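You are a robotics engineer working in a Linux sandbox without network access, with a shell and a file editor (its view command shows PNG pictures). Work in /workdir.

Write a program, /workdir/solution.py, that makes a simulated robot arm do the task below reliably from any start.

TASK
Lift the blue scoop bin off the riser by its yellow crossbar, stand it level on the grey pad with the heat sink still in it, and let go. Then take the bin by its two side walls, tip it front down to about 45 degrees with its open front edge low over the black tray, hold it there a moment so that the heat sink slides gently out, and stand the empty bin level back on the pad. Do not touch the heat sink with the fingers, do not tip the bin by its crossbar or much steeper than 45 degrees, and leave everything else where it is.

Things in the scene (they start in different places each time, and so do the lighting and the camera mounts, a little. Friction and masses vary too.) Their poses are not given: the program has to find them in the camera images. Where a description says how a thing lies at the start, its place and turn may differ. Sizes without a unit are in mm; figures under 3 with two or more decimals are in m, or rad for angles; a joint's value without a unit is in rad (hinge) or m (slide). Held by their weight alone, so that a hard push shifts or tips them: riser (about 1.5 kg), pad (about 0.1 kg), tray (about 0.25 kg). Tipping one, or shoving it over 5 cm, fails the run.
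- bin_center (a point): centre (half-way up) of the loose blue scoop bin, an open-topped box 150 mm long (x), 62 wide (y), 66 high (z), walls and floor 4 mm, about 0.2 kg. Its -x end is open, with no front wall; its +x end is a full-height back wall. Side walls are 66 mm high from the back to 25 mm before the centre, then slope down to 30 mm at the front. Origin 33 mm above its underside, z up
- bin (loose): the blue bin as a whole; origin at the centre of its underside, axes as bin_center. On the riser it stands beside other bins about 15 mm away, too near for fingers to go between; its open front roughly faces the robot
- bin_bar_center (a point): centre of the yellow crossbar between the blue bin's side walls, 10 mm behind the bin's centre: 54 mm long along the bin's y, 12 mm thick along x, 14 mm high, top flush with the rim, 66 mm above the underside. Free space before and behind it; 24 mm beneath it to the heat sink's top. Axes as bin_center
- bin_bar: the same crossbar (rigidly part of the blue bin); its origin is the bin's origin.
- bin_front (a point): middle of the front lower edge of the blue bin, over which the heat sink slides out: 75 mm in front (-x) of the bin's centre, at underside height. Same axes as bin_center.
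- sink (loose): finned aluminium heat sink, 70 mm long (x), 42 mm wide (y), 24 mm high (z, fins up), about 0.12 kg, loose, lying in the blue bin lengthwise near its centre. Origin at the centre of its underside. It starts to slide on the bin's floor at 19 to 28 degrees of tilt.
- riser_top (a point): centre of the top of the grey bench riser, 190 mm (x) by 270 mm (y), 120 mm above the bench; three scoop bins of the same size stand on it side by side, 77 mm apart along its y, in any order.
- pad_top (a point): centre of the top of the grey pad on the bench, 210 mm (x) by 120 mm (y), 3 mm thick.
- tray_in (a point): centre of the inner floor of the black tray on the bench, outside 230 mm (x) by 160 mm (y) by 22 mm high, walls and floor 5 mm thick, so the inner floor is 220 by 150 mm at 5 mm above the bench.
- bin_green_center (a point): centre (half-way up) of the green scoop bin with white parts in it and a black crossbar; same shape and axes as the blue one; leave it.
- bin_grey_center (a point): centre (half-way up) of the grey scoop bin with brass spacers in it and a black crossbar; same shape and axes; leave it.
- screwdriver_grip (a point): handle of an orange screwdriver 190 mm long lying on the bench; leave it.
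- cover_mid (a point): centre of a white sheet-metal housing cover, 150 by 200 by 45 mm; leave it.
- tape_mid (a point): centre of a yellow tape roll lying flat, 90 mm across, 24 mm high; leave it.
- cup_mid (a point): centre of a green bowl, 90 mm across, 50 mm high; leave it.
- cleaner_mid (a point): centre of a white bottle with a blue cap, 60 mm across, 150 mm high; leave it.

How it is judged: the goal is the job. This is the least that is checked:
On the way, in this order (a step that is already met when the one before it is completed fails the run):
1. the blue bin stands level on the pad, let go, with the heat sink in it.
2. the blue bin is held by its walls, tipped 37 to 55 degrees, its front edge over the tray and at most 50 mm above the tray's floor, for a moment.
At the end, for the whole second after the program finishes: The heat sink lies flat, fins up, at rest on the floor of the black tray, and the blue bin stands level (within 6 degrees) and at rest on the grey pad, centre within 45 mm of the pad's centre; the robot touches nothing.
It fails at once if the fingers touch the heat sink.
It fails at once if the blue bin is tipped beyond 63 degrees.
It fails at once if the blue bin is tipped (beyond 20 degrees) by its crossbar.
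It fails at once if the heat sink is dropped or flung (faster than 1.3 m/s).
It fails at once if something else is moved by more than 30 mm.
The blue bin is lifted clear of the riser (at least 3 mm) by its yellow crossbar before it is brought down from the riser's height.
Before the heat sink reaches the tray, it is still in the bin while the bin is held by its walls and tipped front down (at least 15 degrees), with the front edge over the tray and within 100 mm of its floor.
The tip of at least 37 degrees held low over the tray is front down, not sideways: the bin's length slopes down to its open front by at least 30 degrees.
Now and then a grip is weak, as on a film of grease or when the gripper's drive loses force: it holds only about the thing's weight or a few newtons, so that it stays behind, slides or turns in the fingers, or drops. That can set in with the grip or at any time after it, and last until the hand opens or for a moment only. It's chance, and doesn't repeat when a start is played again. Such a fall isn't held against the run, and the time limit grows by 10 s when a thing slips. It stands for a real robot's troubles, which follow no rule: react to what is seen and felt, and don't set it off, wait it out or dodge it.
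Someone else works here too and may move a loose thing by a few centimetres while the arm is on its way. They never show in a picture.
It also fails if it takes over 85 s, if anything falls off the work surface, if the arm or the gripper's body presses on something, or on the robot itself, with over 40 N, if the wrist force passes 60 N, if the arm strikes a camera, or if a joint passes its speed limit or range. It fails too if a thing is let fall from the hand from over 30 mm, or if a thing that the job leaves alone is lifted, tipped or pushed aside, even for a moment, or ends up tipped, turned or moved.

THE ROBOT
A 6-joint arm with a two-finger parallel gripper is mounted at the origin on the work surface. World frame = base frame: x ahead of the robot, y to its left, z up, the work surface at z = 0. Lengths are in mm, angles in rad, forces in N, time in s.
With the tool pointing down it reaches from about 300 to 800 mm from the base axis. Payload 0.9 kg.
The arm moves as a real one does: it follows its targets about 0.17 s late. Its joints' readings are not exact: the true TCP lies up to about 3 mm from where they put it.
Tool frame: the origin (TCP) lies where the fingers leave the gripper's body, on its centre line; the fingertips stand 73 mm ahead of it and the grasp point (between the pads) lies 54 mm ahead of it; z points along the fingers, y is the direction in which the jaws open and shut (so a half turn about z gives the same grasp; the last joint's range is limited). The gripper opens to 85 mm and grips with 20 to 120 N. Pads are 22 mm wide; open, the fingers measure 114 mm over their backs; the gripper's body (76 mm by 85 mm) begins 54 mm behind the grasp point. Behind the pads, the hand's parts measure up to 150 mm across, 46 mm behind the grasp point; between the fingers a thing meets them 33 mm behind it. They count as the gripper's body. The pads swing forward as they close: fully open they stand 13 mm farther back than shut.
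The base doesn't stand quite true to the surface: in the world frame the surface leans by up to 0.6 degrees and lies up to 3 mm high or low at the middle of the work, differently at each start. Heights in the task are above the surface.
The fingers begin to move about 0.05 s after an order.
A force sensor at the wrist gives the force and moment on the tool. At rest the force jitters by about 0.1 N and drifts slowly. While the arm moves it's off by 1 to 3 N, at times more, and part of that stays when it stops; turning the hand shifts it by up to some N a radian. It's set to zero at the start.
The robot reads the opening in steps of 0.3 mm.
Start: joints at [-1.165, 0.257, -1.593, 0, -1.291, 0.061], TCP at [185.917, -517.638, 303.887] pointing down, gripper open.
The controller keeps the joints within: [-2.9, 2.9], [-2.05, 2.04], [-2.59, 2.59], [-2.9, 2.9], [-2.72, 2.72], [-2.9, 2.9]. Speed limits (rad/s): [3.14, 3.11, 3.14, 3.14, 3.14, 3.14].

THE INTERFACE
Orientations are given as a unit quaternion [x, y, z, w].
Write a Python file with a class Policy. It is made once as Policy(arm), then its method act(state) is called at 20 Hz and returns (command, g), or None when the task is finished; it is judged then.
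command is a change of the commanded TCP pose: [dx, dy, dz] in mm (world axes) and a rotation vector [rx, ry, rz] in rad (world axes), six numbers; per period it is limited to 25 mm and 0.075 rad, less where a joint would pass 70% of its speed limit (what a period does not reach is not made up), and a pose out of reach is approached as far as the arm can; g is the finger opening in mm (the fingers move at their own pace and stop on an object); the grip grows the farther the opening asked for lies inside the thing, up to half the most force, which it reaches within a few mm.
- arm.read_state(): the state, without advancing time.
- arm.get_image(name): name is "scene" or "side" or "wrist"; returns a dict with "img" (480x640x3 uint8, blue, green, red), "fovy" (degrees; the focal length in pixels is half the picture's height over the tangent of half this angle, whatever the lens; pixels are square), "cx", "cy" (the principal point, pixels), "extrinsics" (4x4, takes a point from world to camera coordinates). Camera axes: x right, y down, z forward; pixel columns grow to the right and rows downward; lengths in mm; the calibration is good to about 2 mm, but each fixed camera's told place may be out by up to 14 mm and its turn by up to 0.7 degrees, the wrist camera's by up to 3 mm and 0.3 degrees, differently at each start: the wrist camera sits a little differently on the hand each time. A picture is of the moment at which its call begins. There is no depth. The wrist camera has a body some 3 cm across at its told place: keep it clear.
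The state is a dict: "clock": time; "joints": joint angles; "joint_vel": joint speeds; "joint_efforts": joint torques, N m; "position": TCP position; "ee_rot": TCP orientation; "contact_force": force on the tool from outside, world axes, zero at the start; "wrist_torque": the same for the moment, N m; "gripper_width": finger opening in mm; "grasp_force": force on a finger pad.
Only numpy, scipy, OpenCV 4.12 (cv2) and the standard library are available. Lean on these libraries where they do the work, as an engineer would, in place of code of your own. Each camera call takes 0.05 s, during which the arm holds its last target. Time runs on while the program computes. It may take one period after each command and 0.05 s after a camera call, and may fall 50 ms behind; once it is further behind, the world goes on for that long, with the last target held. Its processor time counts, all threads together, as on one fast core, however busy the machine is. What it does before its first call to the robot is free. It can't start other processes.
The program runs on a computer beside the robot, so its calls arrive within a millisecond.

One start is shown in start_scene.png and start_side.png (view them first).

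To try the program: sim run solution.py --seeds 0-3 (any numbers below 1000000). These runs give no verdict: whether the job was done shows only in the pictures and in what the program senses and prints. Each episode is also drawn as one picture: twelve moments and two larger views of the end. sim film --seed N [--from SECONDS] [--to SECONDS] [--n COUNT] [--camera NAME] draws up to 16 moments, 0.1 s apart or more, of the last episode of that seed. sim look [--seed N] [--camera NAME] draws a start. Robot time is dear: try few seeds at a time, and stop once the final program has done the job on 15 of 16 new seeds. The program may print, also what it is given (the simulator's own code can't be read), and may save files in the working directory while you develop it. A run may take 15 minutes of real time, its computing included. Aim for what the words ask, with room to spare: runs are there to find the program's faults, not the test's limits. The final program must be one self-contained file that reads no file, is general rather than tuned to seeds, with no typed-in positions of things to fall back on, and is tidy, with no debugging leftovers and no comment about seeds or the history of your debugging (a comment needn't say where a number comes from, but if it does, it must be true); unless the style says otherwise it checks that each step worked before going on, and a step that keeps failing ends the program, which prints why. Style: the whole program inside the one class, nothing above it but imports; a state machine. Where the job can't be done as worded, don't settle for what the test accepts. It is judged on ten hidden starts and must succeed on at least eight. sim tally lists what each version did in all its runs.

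```bash
cd /workdir; ls -la; sim --help; nproc; python3 -V
```

View /workdir/start_scene.png

View /workdir/start_side.png

```text
total 780
drwxr-xr-x  3 agent agent   4096 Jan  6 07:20 .
drwxr-xr-x 23 root  root    4096 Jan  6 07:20 ..
drwxr-xr-x  2 agent agent   4096 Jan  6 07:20 pics
-rw-r--r--  1 agent agent 407547 Jan  1  1970 start_scene.png
-rw-r--r--  1 agent agent 376310 Jan  1  1970 start_side.png
usage: sim [-h] {run,look,film,tally} ...

positional arguments:
  {run,look,film,tally}

options:
  -h, --help            show this help message and exit
4
Python 3.13.15
```

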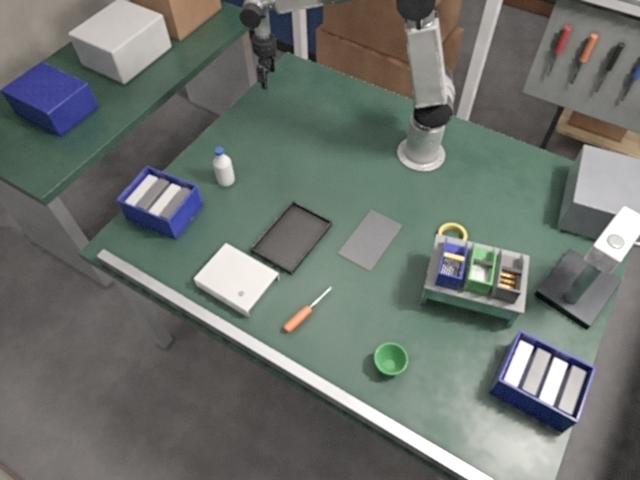

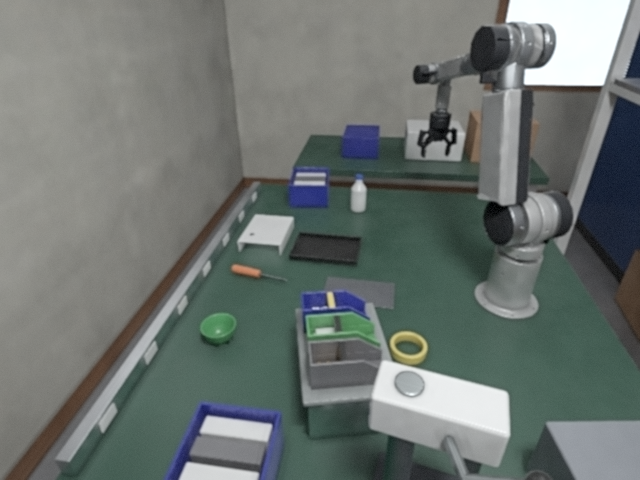

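```bash
cd /workdir; sim run -h; sim look -h; sim film -h; sim tally; for s in 1 2 3 4 5 6; do sim look --seed $s; done; sim look --seed 1 --camera wrist; ls pics; python3 -c "import cv2,scipy,numpy;print(cv2.__version__,scipy.__version__,numpy.__version__)"; python3 -c "import matplotlib"
```

```text
usage: sim run [-h] [--seeds SEEDS] [--film] program

positional arguments:
  program

options:
  -h, --help     show this help message and exit
  --seeds SEEDS
  --film
usage: sim look [-h] [--seed SEED] [--camera CAMERA]

options:
  -h, --help       show this help message and exit
  --seed SEED
  --camera CAMERA
usage: sim film [-h] [--seed SEED] [--from START] [--to STOP] [--n N]
                [--camera CAMERA]

options:
  -h, --help       show this help message and exit
  --seed SEED
  --from START
  --to STOP
  --n N
  --camera CAMERA
no runs yet
picture: /workdir/pics/look_1.png
picture: /workdir/pics/look_2.png
picture: /workdir/pics/look_3.png
picture: /workdir/pics/look_4.png
picture: /workdir/pics/look_5.png
picture: /workdir/pics/look_6.png
picture: /workdir/pics/look_7.png
look_1.png
look_2.png
look_3.png
look_4.png
look_5.png
look_6.png
look_7.png
4.12.0 1.16.1 2.3.5
Traceback (most recent call last):
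  File "<string>", line 1, in <module>
    import matplotlib
ModuleNotFoundError: No module named 'matplotlib'
```

```bash
cd /workdir; python3 -c "
import cv2,numpy as np
I=[cv2.imread(f'pics/look_{i}.png') for i in range(1,8)]
print([i.shape for i in I])
cv2.imwrite('m.png',np.vstack([np.hstack(I[0:3]),np.hstack(I[3:6])]))"
```

View /workdir/m.png

View /workdir/pics/look_7.png

```text
[(480, 640, 3), (480, 640, 3), (480, 640, 3), (480, 640, 3), (480, 640, 3), (480, 640, 3), (480, 640, 3)]
```

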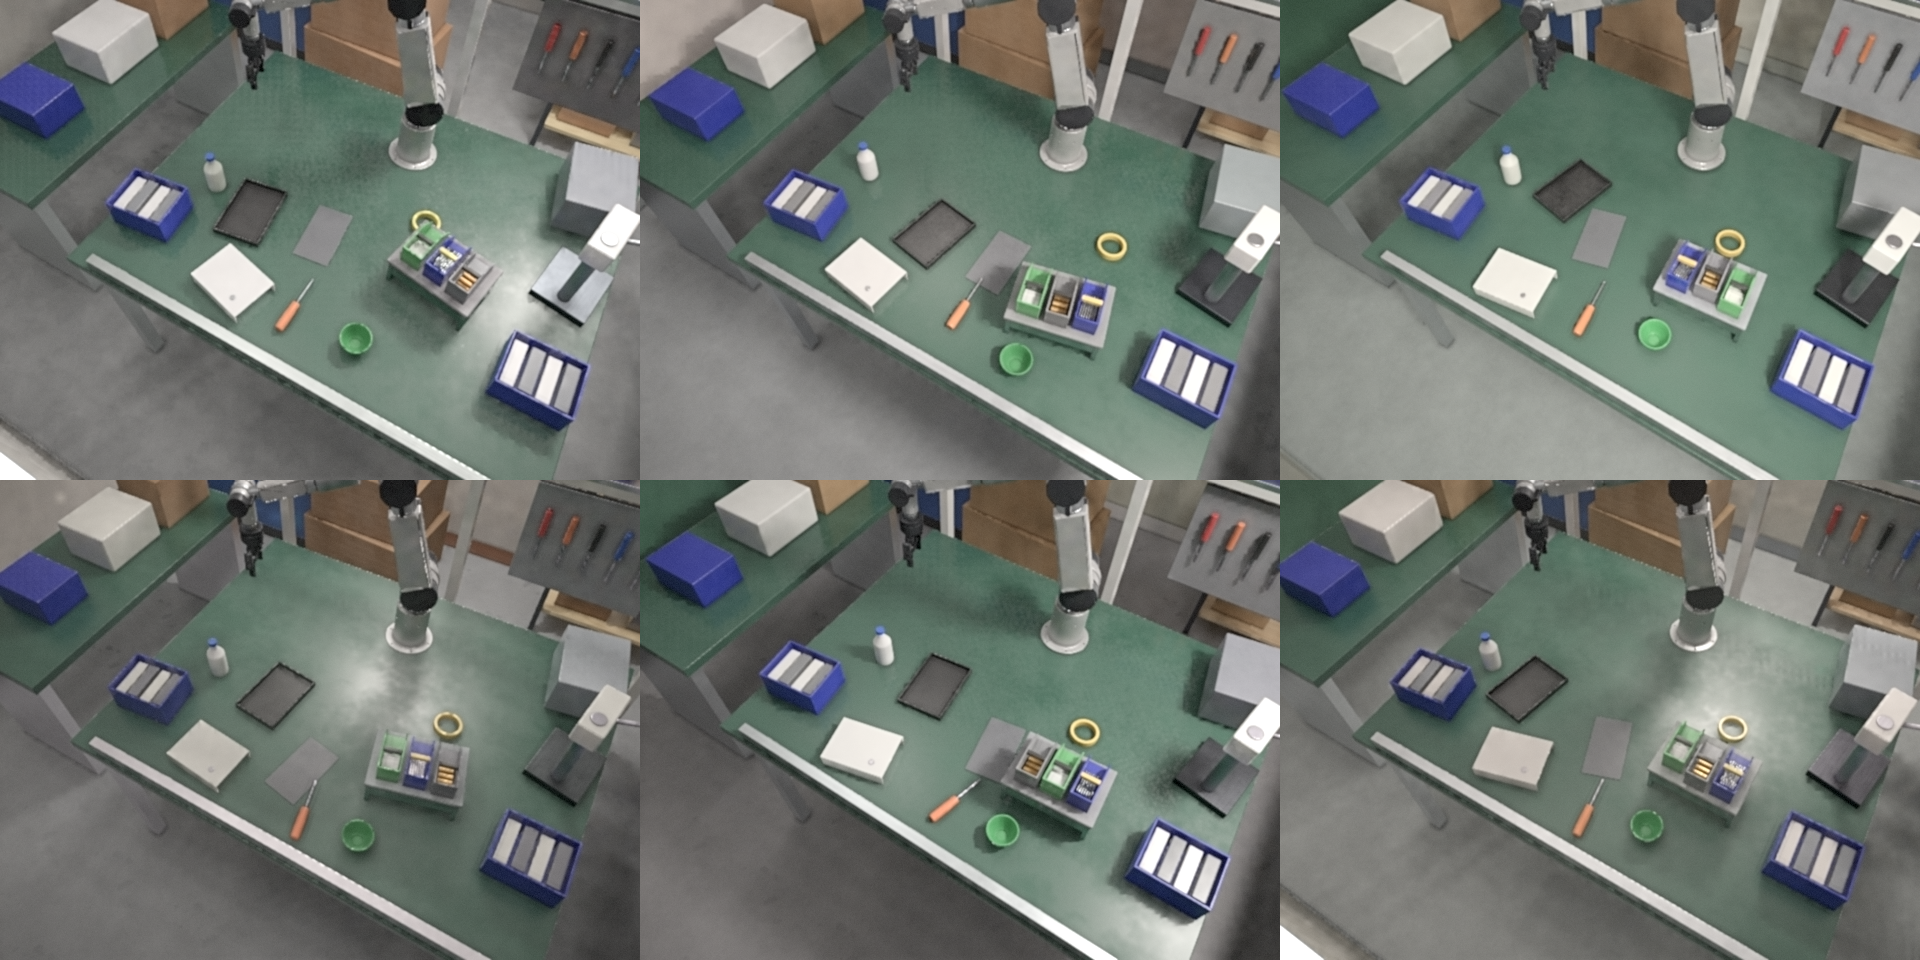

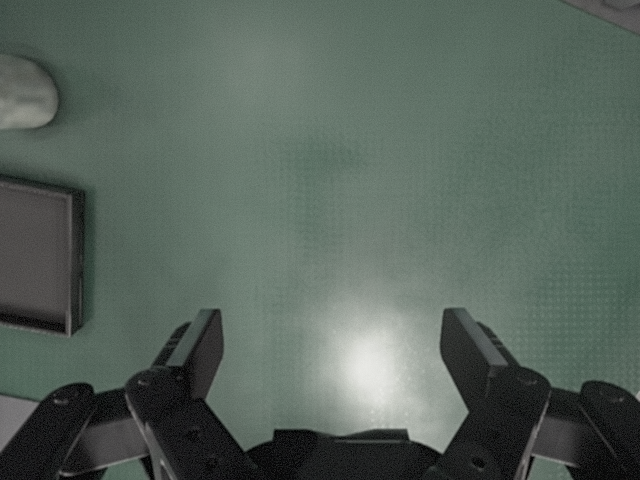

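```bash
cd /workdir; mkdir -p d; cat > p0.py <<'E'
import numpy as np, pickle, time
from scipy.spatial.transform import Rotation as R
class Policy:
    def __init__(s,arm):
        s.arm=arm
        np.set_printoptions(precision=3,suppress=True)
        st=arm.read_state(); print(st)
        T=np.eye(4);T[:3,:3]=R.from_quat(st['ee_rot']).as_matrix();T[:3,3]=st['position']
        print(T)
        o={}
        for n in ('scene','side','wrist'):
            im=arm.get_image(n); o[n]=im
            print(n,{k:v for k,v in im.items() if k not in('img','extrinsics')}); print(np.linalg.inv(im['extrinsics']))
        print(np.linalg.inv(T)@np.linalg.inv(im['extrinsics']))
        pickle.dump(o,open('d/start_%d.pk'%time.time_ns(),'wb'))
    def act(s,st): return None
E
sim run p0.py --seeds 1; ls d
```

```text
seed 1: ran (1.45 s)
  peaks (forces smoothed over 0.04 s; joint_speed as a share of its limit): {'wrist_N': 0.02, 'joint_speed': 0.0}
  printed:
    {'clock': 0.0, 'joints': array([-1.165,  0.258, -1.594,  0.   , -1.291,  0.061]), 'joint_vel': array([-0.   ,  0.   , -0.001, -0.   ,  0.001,  0.001]), 'joint_efforts': array([  0.2  , -26.165,  12.91 ,  -0.601,   0.032,   0.042]), 'position': array([ 185.839, -517.423,  303.337]), 'ee_rot': array([ 0.818, -0.575, -0.   , -0.   ]), 'contact_force': array([0., 0., 0.]), 'wrist_torque': array([0.013, 0.009, 0.005]), 'grasp_force': 0.0, 'gripper_width': 85.48400000000001}
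    [[   0.338   -0.941   -0.     185.839]
     [  -0.941   -0.338    0.001 -517.423]
     [  -0.001    0.      -1.     303.337]
     [   0.       0.       0.       1.   ]]
    scene {'fovy': 49.25049281678226, 'cx': 325.75138139122095, 'cy': 234.77351458082506}
    [[  -0.5      0.709   -0.497 1312.67 ]
     [   0.866    0.417   -0.276  378.285]
     [   0.012   -0.568   -0.823 1373.062]
     [   0.       0.       0.       1.   ]]
    side {'fovy': 60.03506910967094, 'cx': 317.21167647717084, 'cy': 234.34251557715652}
    [[  -0.993   -0.055    0.105  416.246]
     [  -0.118    0.519   -0.846 1015.475]
     [  -0.007   -0.853   -0.522  788.304]
     [   0.       0.       0.       1.   ]]
    wrist {'fovy': 65.27656721628458, 'cx': 319.4459972064271, 'cy': 235.98183203555703}
    [[  -0.941   -0.321   -0.103  218.761]
     [  -0.337    0.897    0.287 -588.497]
     [  -0.       0.305   -0.952  373.424]
     [   0.       0.       0.       1.   ]]
    [[ -0.001  -0.953  -0.304  77.94 ]
     [  1.     -0.001  -0.     -6.963]
     [  0.     -0.304   0.953 -70.175]
     [  0.      0.      0.      1.   ]]
1 run
start_1799220052903825071.pk
```

```bash
cd /workdir; cat > p1.py <<'E'
import numpy as np, pickle, time, cv2
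from scipy.spatial.transform import Rotation as R
def down(yaw,tilt=0): return R.from_euler('z',yaw)*R.from_euler('y',tilt)*R.from_euler('x',np.pi)
class Policy:
    def __init__(s,arm):
        s.arm=arm; s.log=[]; s.ims=[]; s.g=s.run()
    def snap(s,*ns):
        for n in ns:
            st=s.arm.read_state(); s.ims.append((n,s.arm.get_image(n),st))
    def move(s,p,r,T,g=85):
        p0,r0=s.p.copy(),s.r; rv=(r*r0.inv()).as_rotvec(); N=int(T*20)
        for i in range(1,N+1):
            u=i/N;u=u*u*(3-2*u); pn=p0+(np.array(p)-p0)*u; rn=R.from_rotvec(rv*u)*r0
            c=np.r_[pn-s.p,(rn*s.r.inv()).as_rotvec()]; s.p,s.r=pn,rn
            yield c,g
        for i in range(10): yield np.zeros(6),g
    def run(s):
        st=s.arm.read_state(); s.p=np.array(st['position']); s.r=R.from_quat(st['ee_rot'])
        s.snap('scene','side')
        im=s.ims[0][1]; E=im['extrinsics']; f=240/np.tan(np.radians(im['fovy']/2))
        hsv=cv2.cvtColor(im['img'],cv2.COLOR_BGR2HSV); m=cv2.inRange(hsv,(105,90,30),(135,255,255))
        v,u=np.nonzero(m); C=np.linalg.inv(E); d=np.c_[(u-im['cx'])/f,(v-im['cy'])/f,np.ones(len(u))]@C[:3,:3].T
        P=C[:3,3]+d*((160-C[2,3])/d[:,2])[:,None]; P=P[(P[:,0]>300)&(P[:,0]<700)&(P[:,1]>0)&(P[:,1]<520)]
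        c=P.mean(0); w,V=np.linalg.eigh(np.cov(P[:,:2].T)); yaw=np.arctan(V[1,1]/V[0,1]); print(c,yaw)
        yield from s.move([450,-220,380],down(-0.4,-.3),2); s.snap('wrist')
        yield from s.move([480,0,380],down(0,-.3),1.5); s.snap('wrist','scene')
        yield from s.move([c[0],c[1],380],down(yaw+np.pi/2),2.5,40); s.snap('wrist','scene')
        yield from s.move([c[0],c[1],290],down(yaw+np.pi/2),1,40); s.snap('wrist','side')
        yield from s.move([c[0],c[1],300],down(yaw),2,85); s.snap('wrist')
        pickle.dump((s.log,s.ims),open('d/p1_%d.pk'%time.time_ns(),'wb'))
    def act(s,st):
        s.log.append((st,s.p.copy() if hasattr(s,'p') else None))
        return next(s.g,None)
E
sim run p1.py --seeds 1,4,5; ls d pics
```

```text
seed 1: ran (13.3 s)
  peaks (forces smoothed over 0.04 s; joint_speed as a share of its limit): {'wrist_N': 0.62, 'joint_speed': 0.36}
  printed:
    [522.10763189 282.9778906  160.        ] 0.03603103949588628
seed 4: ran (13.3 s)
  peaks (forces smoothed over 0.04 s; joint_speed as a share of its limit): {'wrist_N': 0.61, 'joint_speed': 0.36}
  printed:
    [605.95468159 285.27940651 160.        ] -1.1881368799298675
seed 5: ran (13.3 s)
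  peaks (forces smoothed over 0.04 s; joint_speed as a share of its limit): {'wrist_N': 0.62, 'joint_speed': 0.37}
  printed:
    [604.74281106 348.02603766 160.        ] 1.059016680833081
seed 1 drawn, picture: /workdir/pics/film_4_1.png
seed 4 drawn, picture: /workdir/pics/film_4_4.png
seed 5 drawn, picture: /workdir/pics/film_4_5.png
3 run
d:
p1_1799220153152121711.pk
p1_1799220153231183270.pk
p1_1799220153332415154.pk
start_1799220052903825071.pk

pics:
film_4_1.png
film_4_4.png
film_4_5.png
look_1.png
look_2.png
look_3.png
look_4.png
look_5.png
look_6.png
look_7.png
```

```bash
cd /workdir; cat > v.py <<'E'
import pickle,glob,cv2,numpy as np
rows=[]
for f in sorted(glob.glob('d/p1_*')):
    log,ims=pickle.load(open(f,'rb'))
    w=[i[1]['img'] for i in ims if i[0]=='wrist']
    rows.append(w)
cv2.imwrite('m.png',np.vstack([np.hstack(r[:3]) for r in rows]))
cv2.imwrite('m2.png',np.vstack([np.hstack(r[3:]) for r in rows]))
E
python3 v.py
cat > kin.py <<'E'
import pickle,glob,numpy as np
from scipy.optimize import least_squares
from scipy.spatial.transform import Rotation as R
L=[s for f in glob.glob('d/p1_*') for s,_ in pickle.load(open(f,'rb'))[0]][::5]
def fk(q,p,sg):
    h,a,l1,l2,e,l3=p
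    r=R.from_euler('z',q[0]); P=r.apply([a,0,h]); r=r*R.from_euler('y',q[1]); P=P+r.apply([0,0,l1])
    r=r*R.from_euler('y',-q[2]); P=P+r.apply([e,0,l2]); r=r*R.from_euler('z',sg[0]*q[3])*R.from_euler('y',-q[4])*R.from_euler('z',q[5]+np.pi)
    return P+r.apply([0,0,l3]),r
for sg in([1],[-1]):
    o=least_squares(lambda p:np.concatenate([fk(s['joints'],p,sg)[0]-s['position'] for s in L]),[300,0,400,400,0,200])
    print(o.x,np.abs(o.fun).max(),max((fk(s['joints'],o.x,sg)[1].inv()*R.from_quat(s['ee_rot'])).magnitude() for s in L))
print(np.ptp([s['joints'] for s in L],axis=0))
E
python3 kin.py
```

View /workdir/m.png

View /workdir/m2.png

```text
[271.77370631  -2.00739161 411.53266673 463.6612751   -1.43919555
 239.39236794] 33.206932966577405 2.5777569313182537e-10
[264.25625696   8.39562072 396.5275494  462.85133908  11.63862294
 204.47715148] 48.62608796364643 0.11736461773258938
[1.73599903 0.75259293 0.90925113 0.09992897 0.47848336 3.70991359]
```

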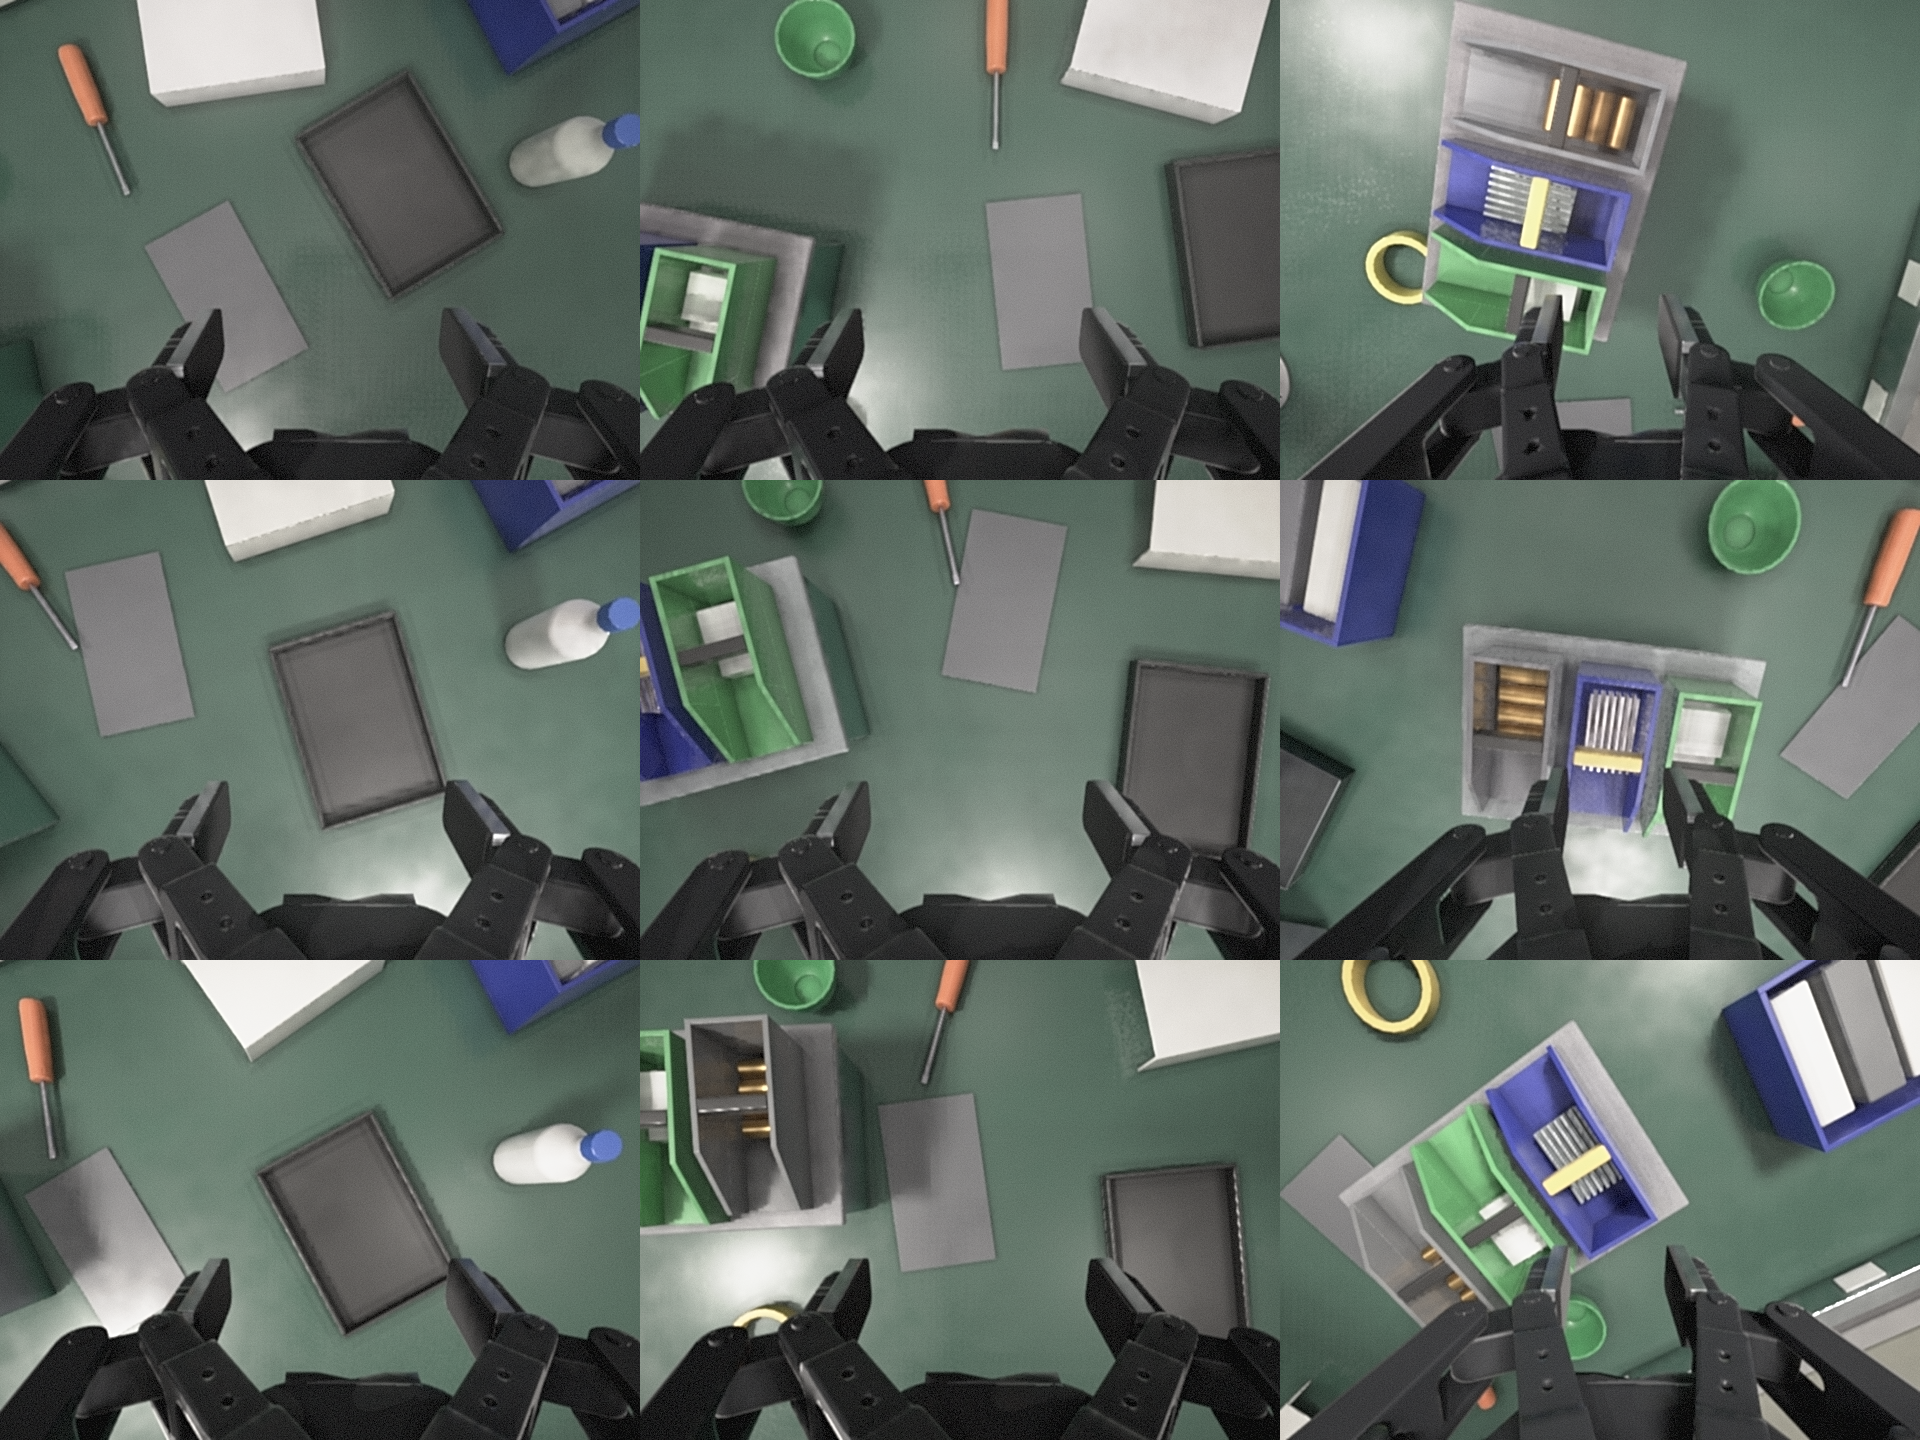

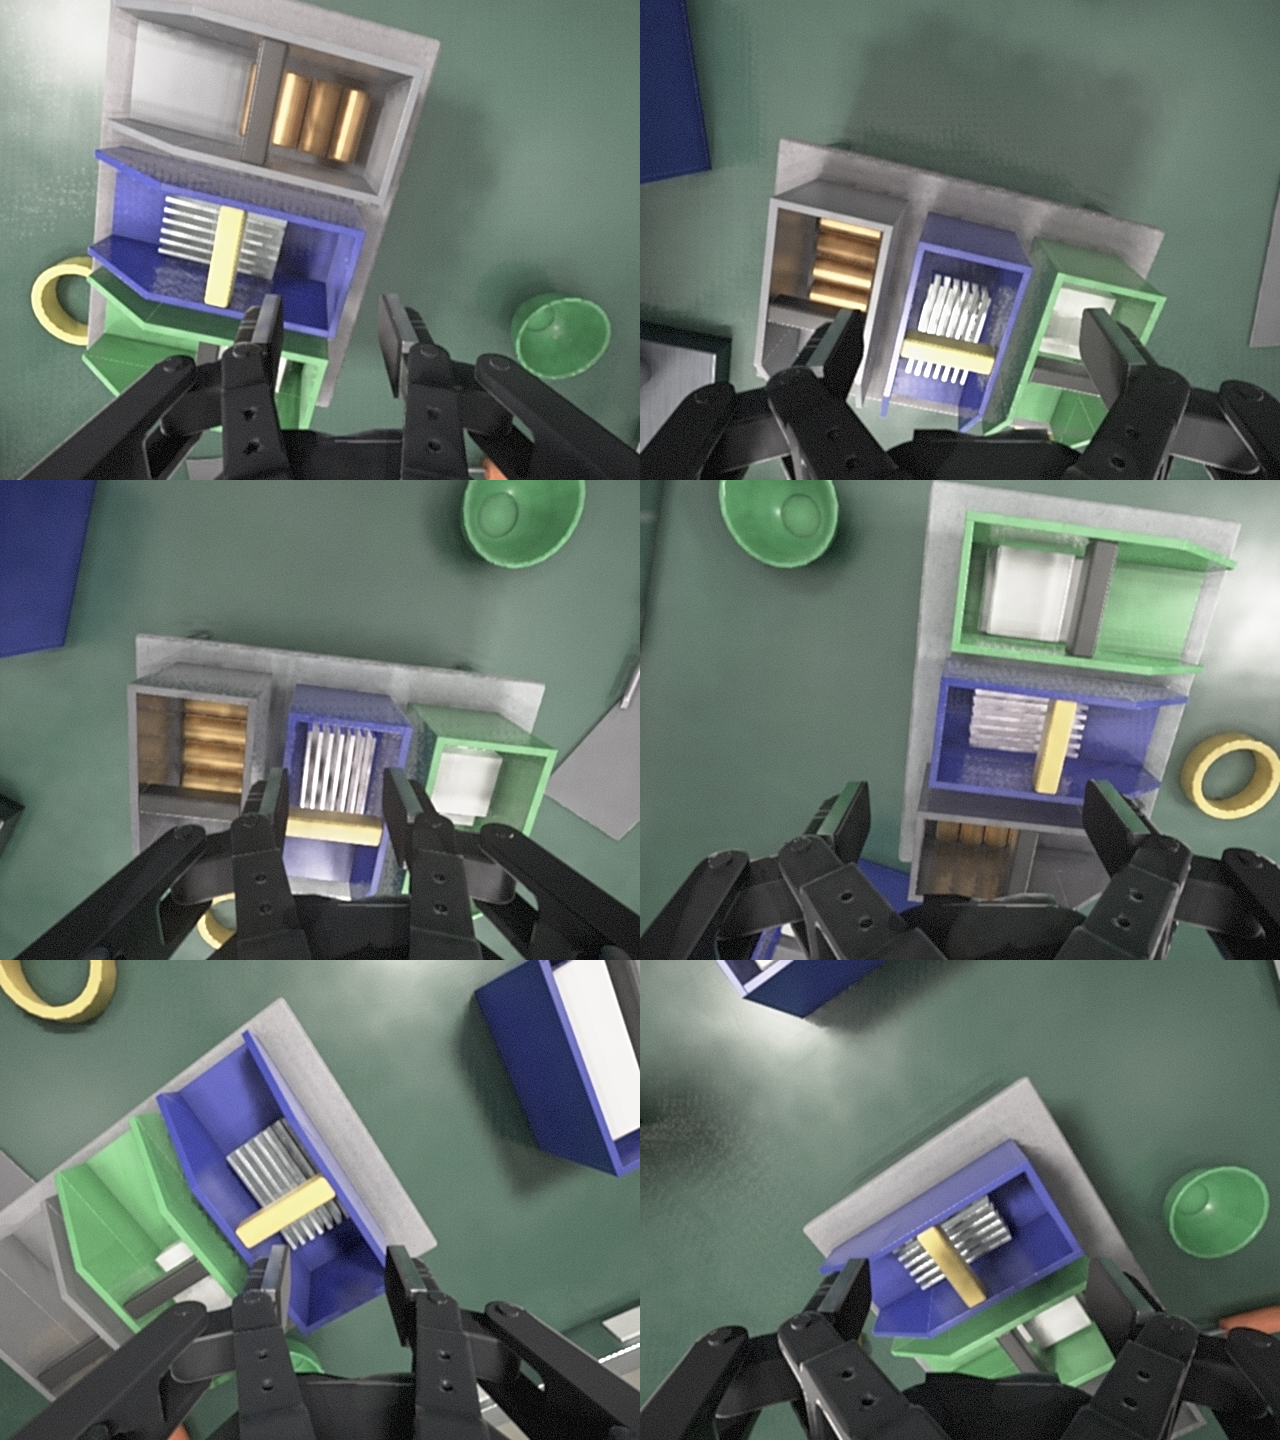

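```bash
cd /workdir; cat > kin.py <<'E'
import pickle,glob,numpy as np
from scipy.optimize import least_squares
from scipy.spatial.transform import Rotation as R
np.set_printoptions(precision=2,suppress=True)
def fk(q,p):
    h,a,l1,l2,e,l3,b,w,y3=p
    r=R.from_euler('z',q[0]); P=r.apply([a,b,h]); r=r*R.from_euler('y',q[1]); P=P+r.apply([0,0,l1])
    r=r*R.from_euler('y',-q[2]); P=P+r.apply([e,0,l2]); r=r*R.from_euler('z',q[3])*R.from_euler('y',-q[4]); P=P+r.apply([w,y3,l3]); r=r*R.from_euler('z',q[5]+np.pi)
    return P,r
if __name__=='__main__':
  L=[s for f in glob.glob('d/p1_*') for s,_ in pickle.load(open(f,'rb'))[0]][::5]
  o=least_squares(lambda p:np.concatenate([fk(s['joints'],p)[0]-s['position'] for s in L]),[300,0,400,400,0,200,0,0,0])
  print(o.x,np.abs(o.fun).max())
  log=pickle.load(open(sorted(glob.glob('d/p1_*'))[0],'rb'))[0]
  for s,p in log[1:140:4]: print(round(s['clock'],2),s['position']-p,s['contact_force'],s['wrist_torque'],s['gripper_width'],s['grasp_force'])
E
python3 kin.py
cat > v.py <<'E'
import pickle,glob,cv2,numpy as np
def ortho(im,z,x0=200,x1=850,y0=-550,y1=550,s=1.5):
    X,Y=np.meshgrid(np.arange(x1,x0,-s),np.arange(y1,y0,-s),indexing='ij')
    P=np.stack([X,Y,X*0+z],-1)@im['extrinsics'][:3,:3].T+im['extrinsics'][:3,3]; f=240/np.tan(np.radians(im['fovy']/2))
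    return cv2.remap(im['img'],(P[...,0]/P[...,2]*f+im['cx']).astype('f4'),(P[...,1]/P[...,2]*f+im['cy']).astype('f4'),1)
rows=[]
for f in sorted(glob.glob('d/p1_*')):
    log,ims=pickle.load(open(f,'rb'))
    rows.append(np.hstack([ortho(ims[0][1],0),ortho(ims[1][1],0),cv2.addWeighted(ortho(ims[2][1],0),.5,ortho(ims[3][1],0),.5,0)]))
cv2.imwrite('m.png',np.vstack(rows))
E
python3 v.py
```

View /workdir/m.png

```text
[270.63  -0.   409.75 462.76  -0.   235.26  12.6    0.   -45.9 ] 4.547473508864641e-13
0.15 [-0.49 -0.55 -0.14] [0.03 0.01 0.  ] [ 0.   -0.01 -0.02] 85.48400000000001 0.0
0.35 [ -9.9  -10.87  -2.1 ] [-0.45 -0.3   0.16] [-0.02  0.03 -0.01] 84.91600000000001 0.0
0.55 [-18.44 -20.7   -4.65] [0.06 0.67 0.45] [-0.01  0.03  0.  ] 84.91600000000001 0.0
0.75 [-24.46 -28.08  -6.19] [ 0.21  0.34 -1.31] [ 0.01  0.01 -0.01] 84.91600000000001 0.0
0.95 [-28.76 -33.16  -7.24] [0.18 0.14 0.  ] [0.04 0.05 0.01] 84.91600000000001 0.0
1.15 [-30.65 -35.38  -7.61] [-0.88 -0.24 -1.  ] [0.05 0.06 0.02] 84.91600000000001 0.0
1.35 [-30.   -34.58  -7.35] [0.09 0.55 0.6 ] [ 0.06  0.08 -0.02] 84.91600000000001 0.0
1.55 [-26.49 -30.13  -6.58] [0.13 1.29 0.35] [0.09 0.12 0.01] 84.91600000000001 0.0
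1.75 [-21.77 -23.08  -6.24] [ 0.07  1.29 -0.04] [0.07 0.12 0.02] 84.91600000000001 0.0
1.95 [-14.76 -13.07  -5.67] [ 1.18  1.6  -0.13] [0.09 0.14 0.03] 84.91600000000001 0.0
2.15 [-4.37 -2.45  0.03] [0.56 1.85 0.19] [0.11 0.14 0.03] 84.91600000000001 0.0
2.35 [-0.91 -0.17  1.36] [0.23 1.06 0.29] [0.09 0.18 0.03] 84.91600000000001 0.0
2.55 [-0.34 -0.45  0.66] [0.1  1.04 0.17] [0.07 0.17 0.02] 84.91600000000001 0.0
2.8 [-0.71 -6.04  0.57] [-0.04  0.76  0.39] [0.05 0.17 0.01] 84.91600000000001 0.0
3.0 [ -0.76 -20.08   0.29] [-0.22  0.26  0.17] [0.04 0.18 0.01] 84.91600000000001 0.0
3.2 [ -2.61 -29.09   0.64] [ 0.9   0.74 -0.5 ] [0.05 0.19 0.01] 84.91600000000001 0.0
3.4 [ -2.88 -33.98   1.08] [0.47 0.43 0.32] [0.06 0.19 0.01] 84.91600000000001 0.0
3.6 [ -2.61 -33.86   1.26] [ 0.14  0.94 -0.74] [0.03 0.19 0.01] 84.91600000000001 0.0
3.8 [ -2.1  -28.63   1.27] [0.93 1.16 0.27] [0.03 0.19 0.03] 84.91600000000001 0.0
4.0 [ -2.28 -18.41   1.47] [-0.02  1.71 -0.21] [0.03 0.18 0.04] 84.91600000000001 0.0
4.2 [-1.29 -4.57  0.75] [0.12 1.41 0.28] [0.03 0.19 0.04] 84.91600000000001 0.0
4.4 [-0.18 -0.72  0.48] [0.01 1.33 0.33] [0.01 0.19 0.03] 84.91600000000001 0.0
4.6 [ 0.01 -0.63  0.54] [0.14 1.21 0.17] [0.01 0.19 0.02] 84.91600000000001 0.0
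4.9 [-0.34 -3.05  0.57] [-0.01  1.14  0.35] [-0.    0.17  0.01] 72.70400000000001 0.0
5.1 [ -1.3  -10.36   0.76] [0.12 1.36 0.21] [-0.02  0.18  0.03] 43.452000000000005 0.0
5.3 [ -2.13 -16.35   0.73] [-0.16  0.8   0.49] [-0.02  0.17  0.01] 40.044000000000004 0.0
5.5 [ -2.8  -21.23   0.77] [-0.09  0.84  0.3 ] [-0.03  0.18  0.03] 40.044000000000004 0.0
5.7 [ -3.26 -24.74   0.81] [-0.42  1.2  -0.39] [-0.03  0.14  0.02] 40.044000000000004 0.0
5.9 [ -3.52 -26.85   0.84] [-0.69  1.97 -0.08] [-0.03  0.12  0.02] 40.044000000000004 0.0
6.1 [ -3.59 -27.54   0.85] [-0.41  2.05  0.28] [-0.04  0.13  0.03] 40.044000000000004 0.0
6.3 [ -3.48 -26.81   0.81] [-0.01  1.76 -0.34] [-0.02  0.08  0.01] 40.044000000000004 0.0
6.5 [ -3.19 -24.63   0.73] [-0.37  1.53 -0.38] [-0.01  0.06  0.04] 40.044000000000004 0.0
6.7 [ -2.96 -20.6    0.52] [-1.71  0.64  0.56] [-0.    0.05  0.04] 40.044000000000004 0.0
6.9 [ -2.6  -15.16   0.24] [-0.75  1.99 -0.33] [0.01 0.01 0.03] 40.044000000000004 0.0
7.1 [-1.77 -8.8   0.04] [-1.2   2.41  0.21] [0.02 0.01 0.02] 40.044000000000004 0.0
```

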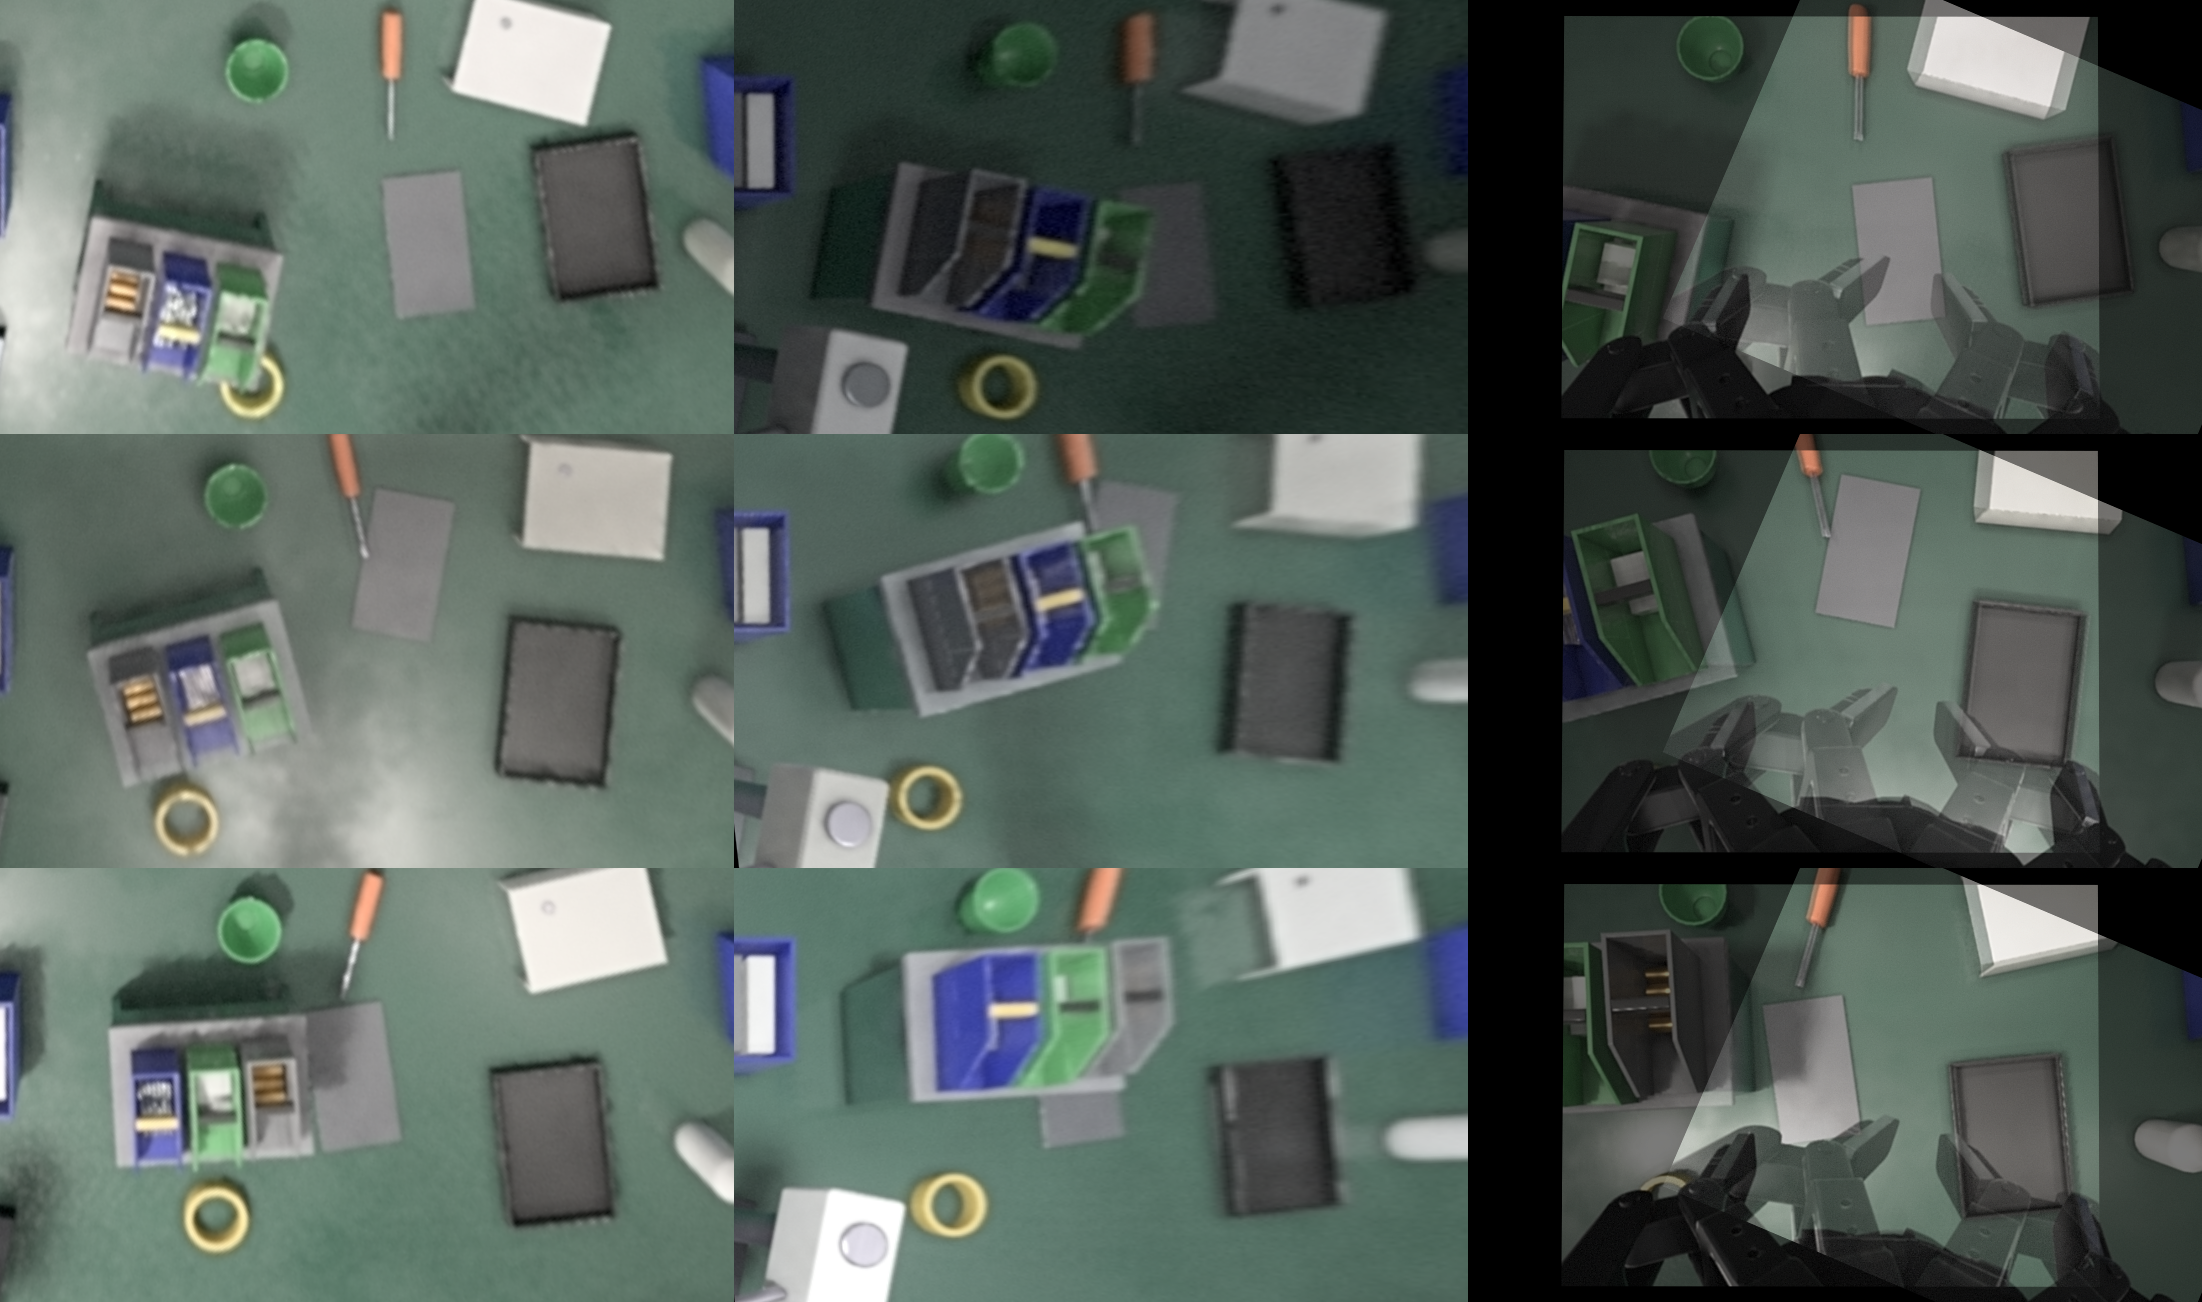

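```bash
cd /workdir; cat > ik.py <<'E'
from kin import *
P=[270.63,0,409.75,462.76,0,235.26,12.6,0,-45.9]
def down(yaw,tilt=0): return R.from_euler('z',yaw)*R.from_euler('y',tilt)*R.from_euler('x',np.pi)
def ik(p,r,q0):
    o=least_squares(lambda q:np.r_[fk(q,P)[0]-p,300*(fk(q,P)[1]*r.inv()).as_rotvec()],q0);return o.x,o.cost
for pre in (0,20,25):
 print('pre-tilt',pre)
 for c in([380,-200],[430,-300],[560,-200],[560,-350]):
  for yaw in(-.4,0,.4):
    q=np.array([-.5,.3,-1.9,0,-1,0]); m=9
    for t in range(0,46,5):
        B=R.from_euler('z',yaw)*R.from_euler('y',-np.radians(t)); lip=np.r_[c,19]+R.from_euler('z',yaw).apply([25,0,0])
        r=down(yaw,np.radians(pre-t)); p=lip+B.apply([83,0,50])-r.apply([0,0,54]); q,e=ik(p,r,q); m=min(m,abs(q[4]))
    print(c,yaw,q,round(m,2),e<1e-3)
E
python3 ik.py; mkdir -p looks; for s in $(seq 10 45); do f=$(sim look --seed $s | awk '{print $2}'); mv $f looks/$s.png; done
```

```text
pre-tilt 0
[380, -200] -0.4 [-0.41 -0.04 -2.52 -0.07  0.12  0.06] 0.04 True
[380, -200] 0 [-0.73  0.02 -2.35  1.33 -0.51 -1.86] 0.43 True
[380, -200] 0.4 [-0.81  0.14 -2.23  1.12 -0.83 -2.04] 0.68 True
[430, -300] -0.4 [-0.71  0.18 -2.16  1.41 -0.22 -1.63] 0.2 True
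[430, -300] 0 [-0.82  0.25 -2.08  1.23 -0.58 -1.83] 0.53 True
[430, -300] 0.4 [-0.88  0.35 -1.95  1.05 -0.9  -1.99] 0.78 True
[560, -200] -0.4 [-0.43  0.31 -2.05 -3.73 -0.01  3.71] 0.01 False
[560, -200] 0 [-0.46  0.33 -1.97  1.24 -0.33 -1.56] 0.33 True
[560, -200] 0.4 [-0.55  0.41 -1.86  1.12 -0.69 -1.79] 0.65 True
[560, -350] -0.4 [-0.58  0.44 -1.83  0.9  -0.16 -1.02] 0.16 True
[560, -350] 0 [-0.7   0.49 -1.74  1.1  -0.54 -1.58] 0.53 True
[560, -350] 0.4 [-0.76  0.58 -1.59  1.   -0.88 -1.79] 0.84 True
pre-tilt 20
[380, -200] -0.4 [-0.41  0.02 -2.27  0.01 -0.42 -0.02] 0.42 True
[380, -200] 0 [-0.5   0.04 -2.21  0.4  -0.54 -0.81] 0.54 True
[380, -200] 0.4 [-0.56  0.09 -2.15  0.55 -0.73 -1.35] 0.73 True
[430, -300] -0.4 [-0.57  0.23 -2.01  0.16 -0.47 -0.3 ] 0.47 True
[430, -300] 0 [-0.64  0.26 -1.95  0.45 -0.62 -0.96] 0.62 True
[430, -300] 0.4 [-0.68  0.31 -1.88  0.54 -0.82 -1.43] 0.82 True
[560, -200] -0.4 [-0.27  0.37 -1.85 -0.12 -0.49  0.22] 0.49 True
[560, -200] 0 [-0.33  0.38 -1.8   0.26 -0.56 -0.52] 0.56 True
[560, -200] 0.4 [-0.38  0.42 -1.73  0.46 -0.73 -1.09] 0.73 True
[560, -350] -0.4 [-0.52  0.51 -1.63  0.1  -0.57 -0.19] 0.57 True
[560, -350] 0 [-0.57  0.53 -1.57  0.36 -0.7  -0.81] 0.7 True
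[560, -350] 0.4 [-0.61  0.58 -1.49  0.48 -0.89 -1.28] 0.89 True
pre-tilt 25
[380, -200] -0.4 [-0.41  0.05 -2.21  0.01 -0.53 -0.01] 0.53 True
[380, -200] 0 [-0.46  0.07 -2.17  0.27 -0.61 -0.66] 0.61 True
[380, -200] 0.4 [-0.51  0.1  -2.12  0.41 -0.75 -1.19] 0.75 True
[430, -300] -0.4 [-0.56  0.26 -1.95  0.1  -0.58 -0.24] 0.58 True
[430, -300] 0 [-0.6   0.28 -1.91  0.31 -0.69 -0.82] 0.69 True
[430, -300] 0.4 [-0.64  0.31 -1.86  0.41 -0.83 -1.29] 0.83 True
[560, -200] -0.4 [-0.28  0.41 -1.77 -0.07 -0.62  0.18] 0.62 True
[560, -200] 0 [-0.31  0.41 -1.74  0.17 -0.66 -0.43] 0.66 True
[560, -200] 0.4 [-0.35  0.44 -1.69  0.34 -0.78 -0.96] 0.78 True
[560, -350] -0.4 [-0.52  0.54 -1.56  0.06 -0.69 -0.16] 0.69 True
[560, -350] 0 [-0.55  0.56 -1.51  0.26 -0.78 -0.71] 0.78 True
[560, -350] 0.4 [-0.58  0.59 -1.46  0.36 -0.93 -1.17] 0.93 True
```

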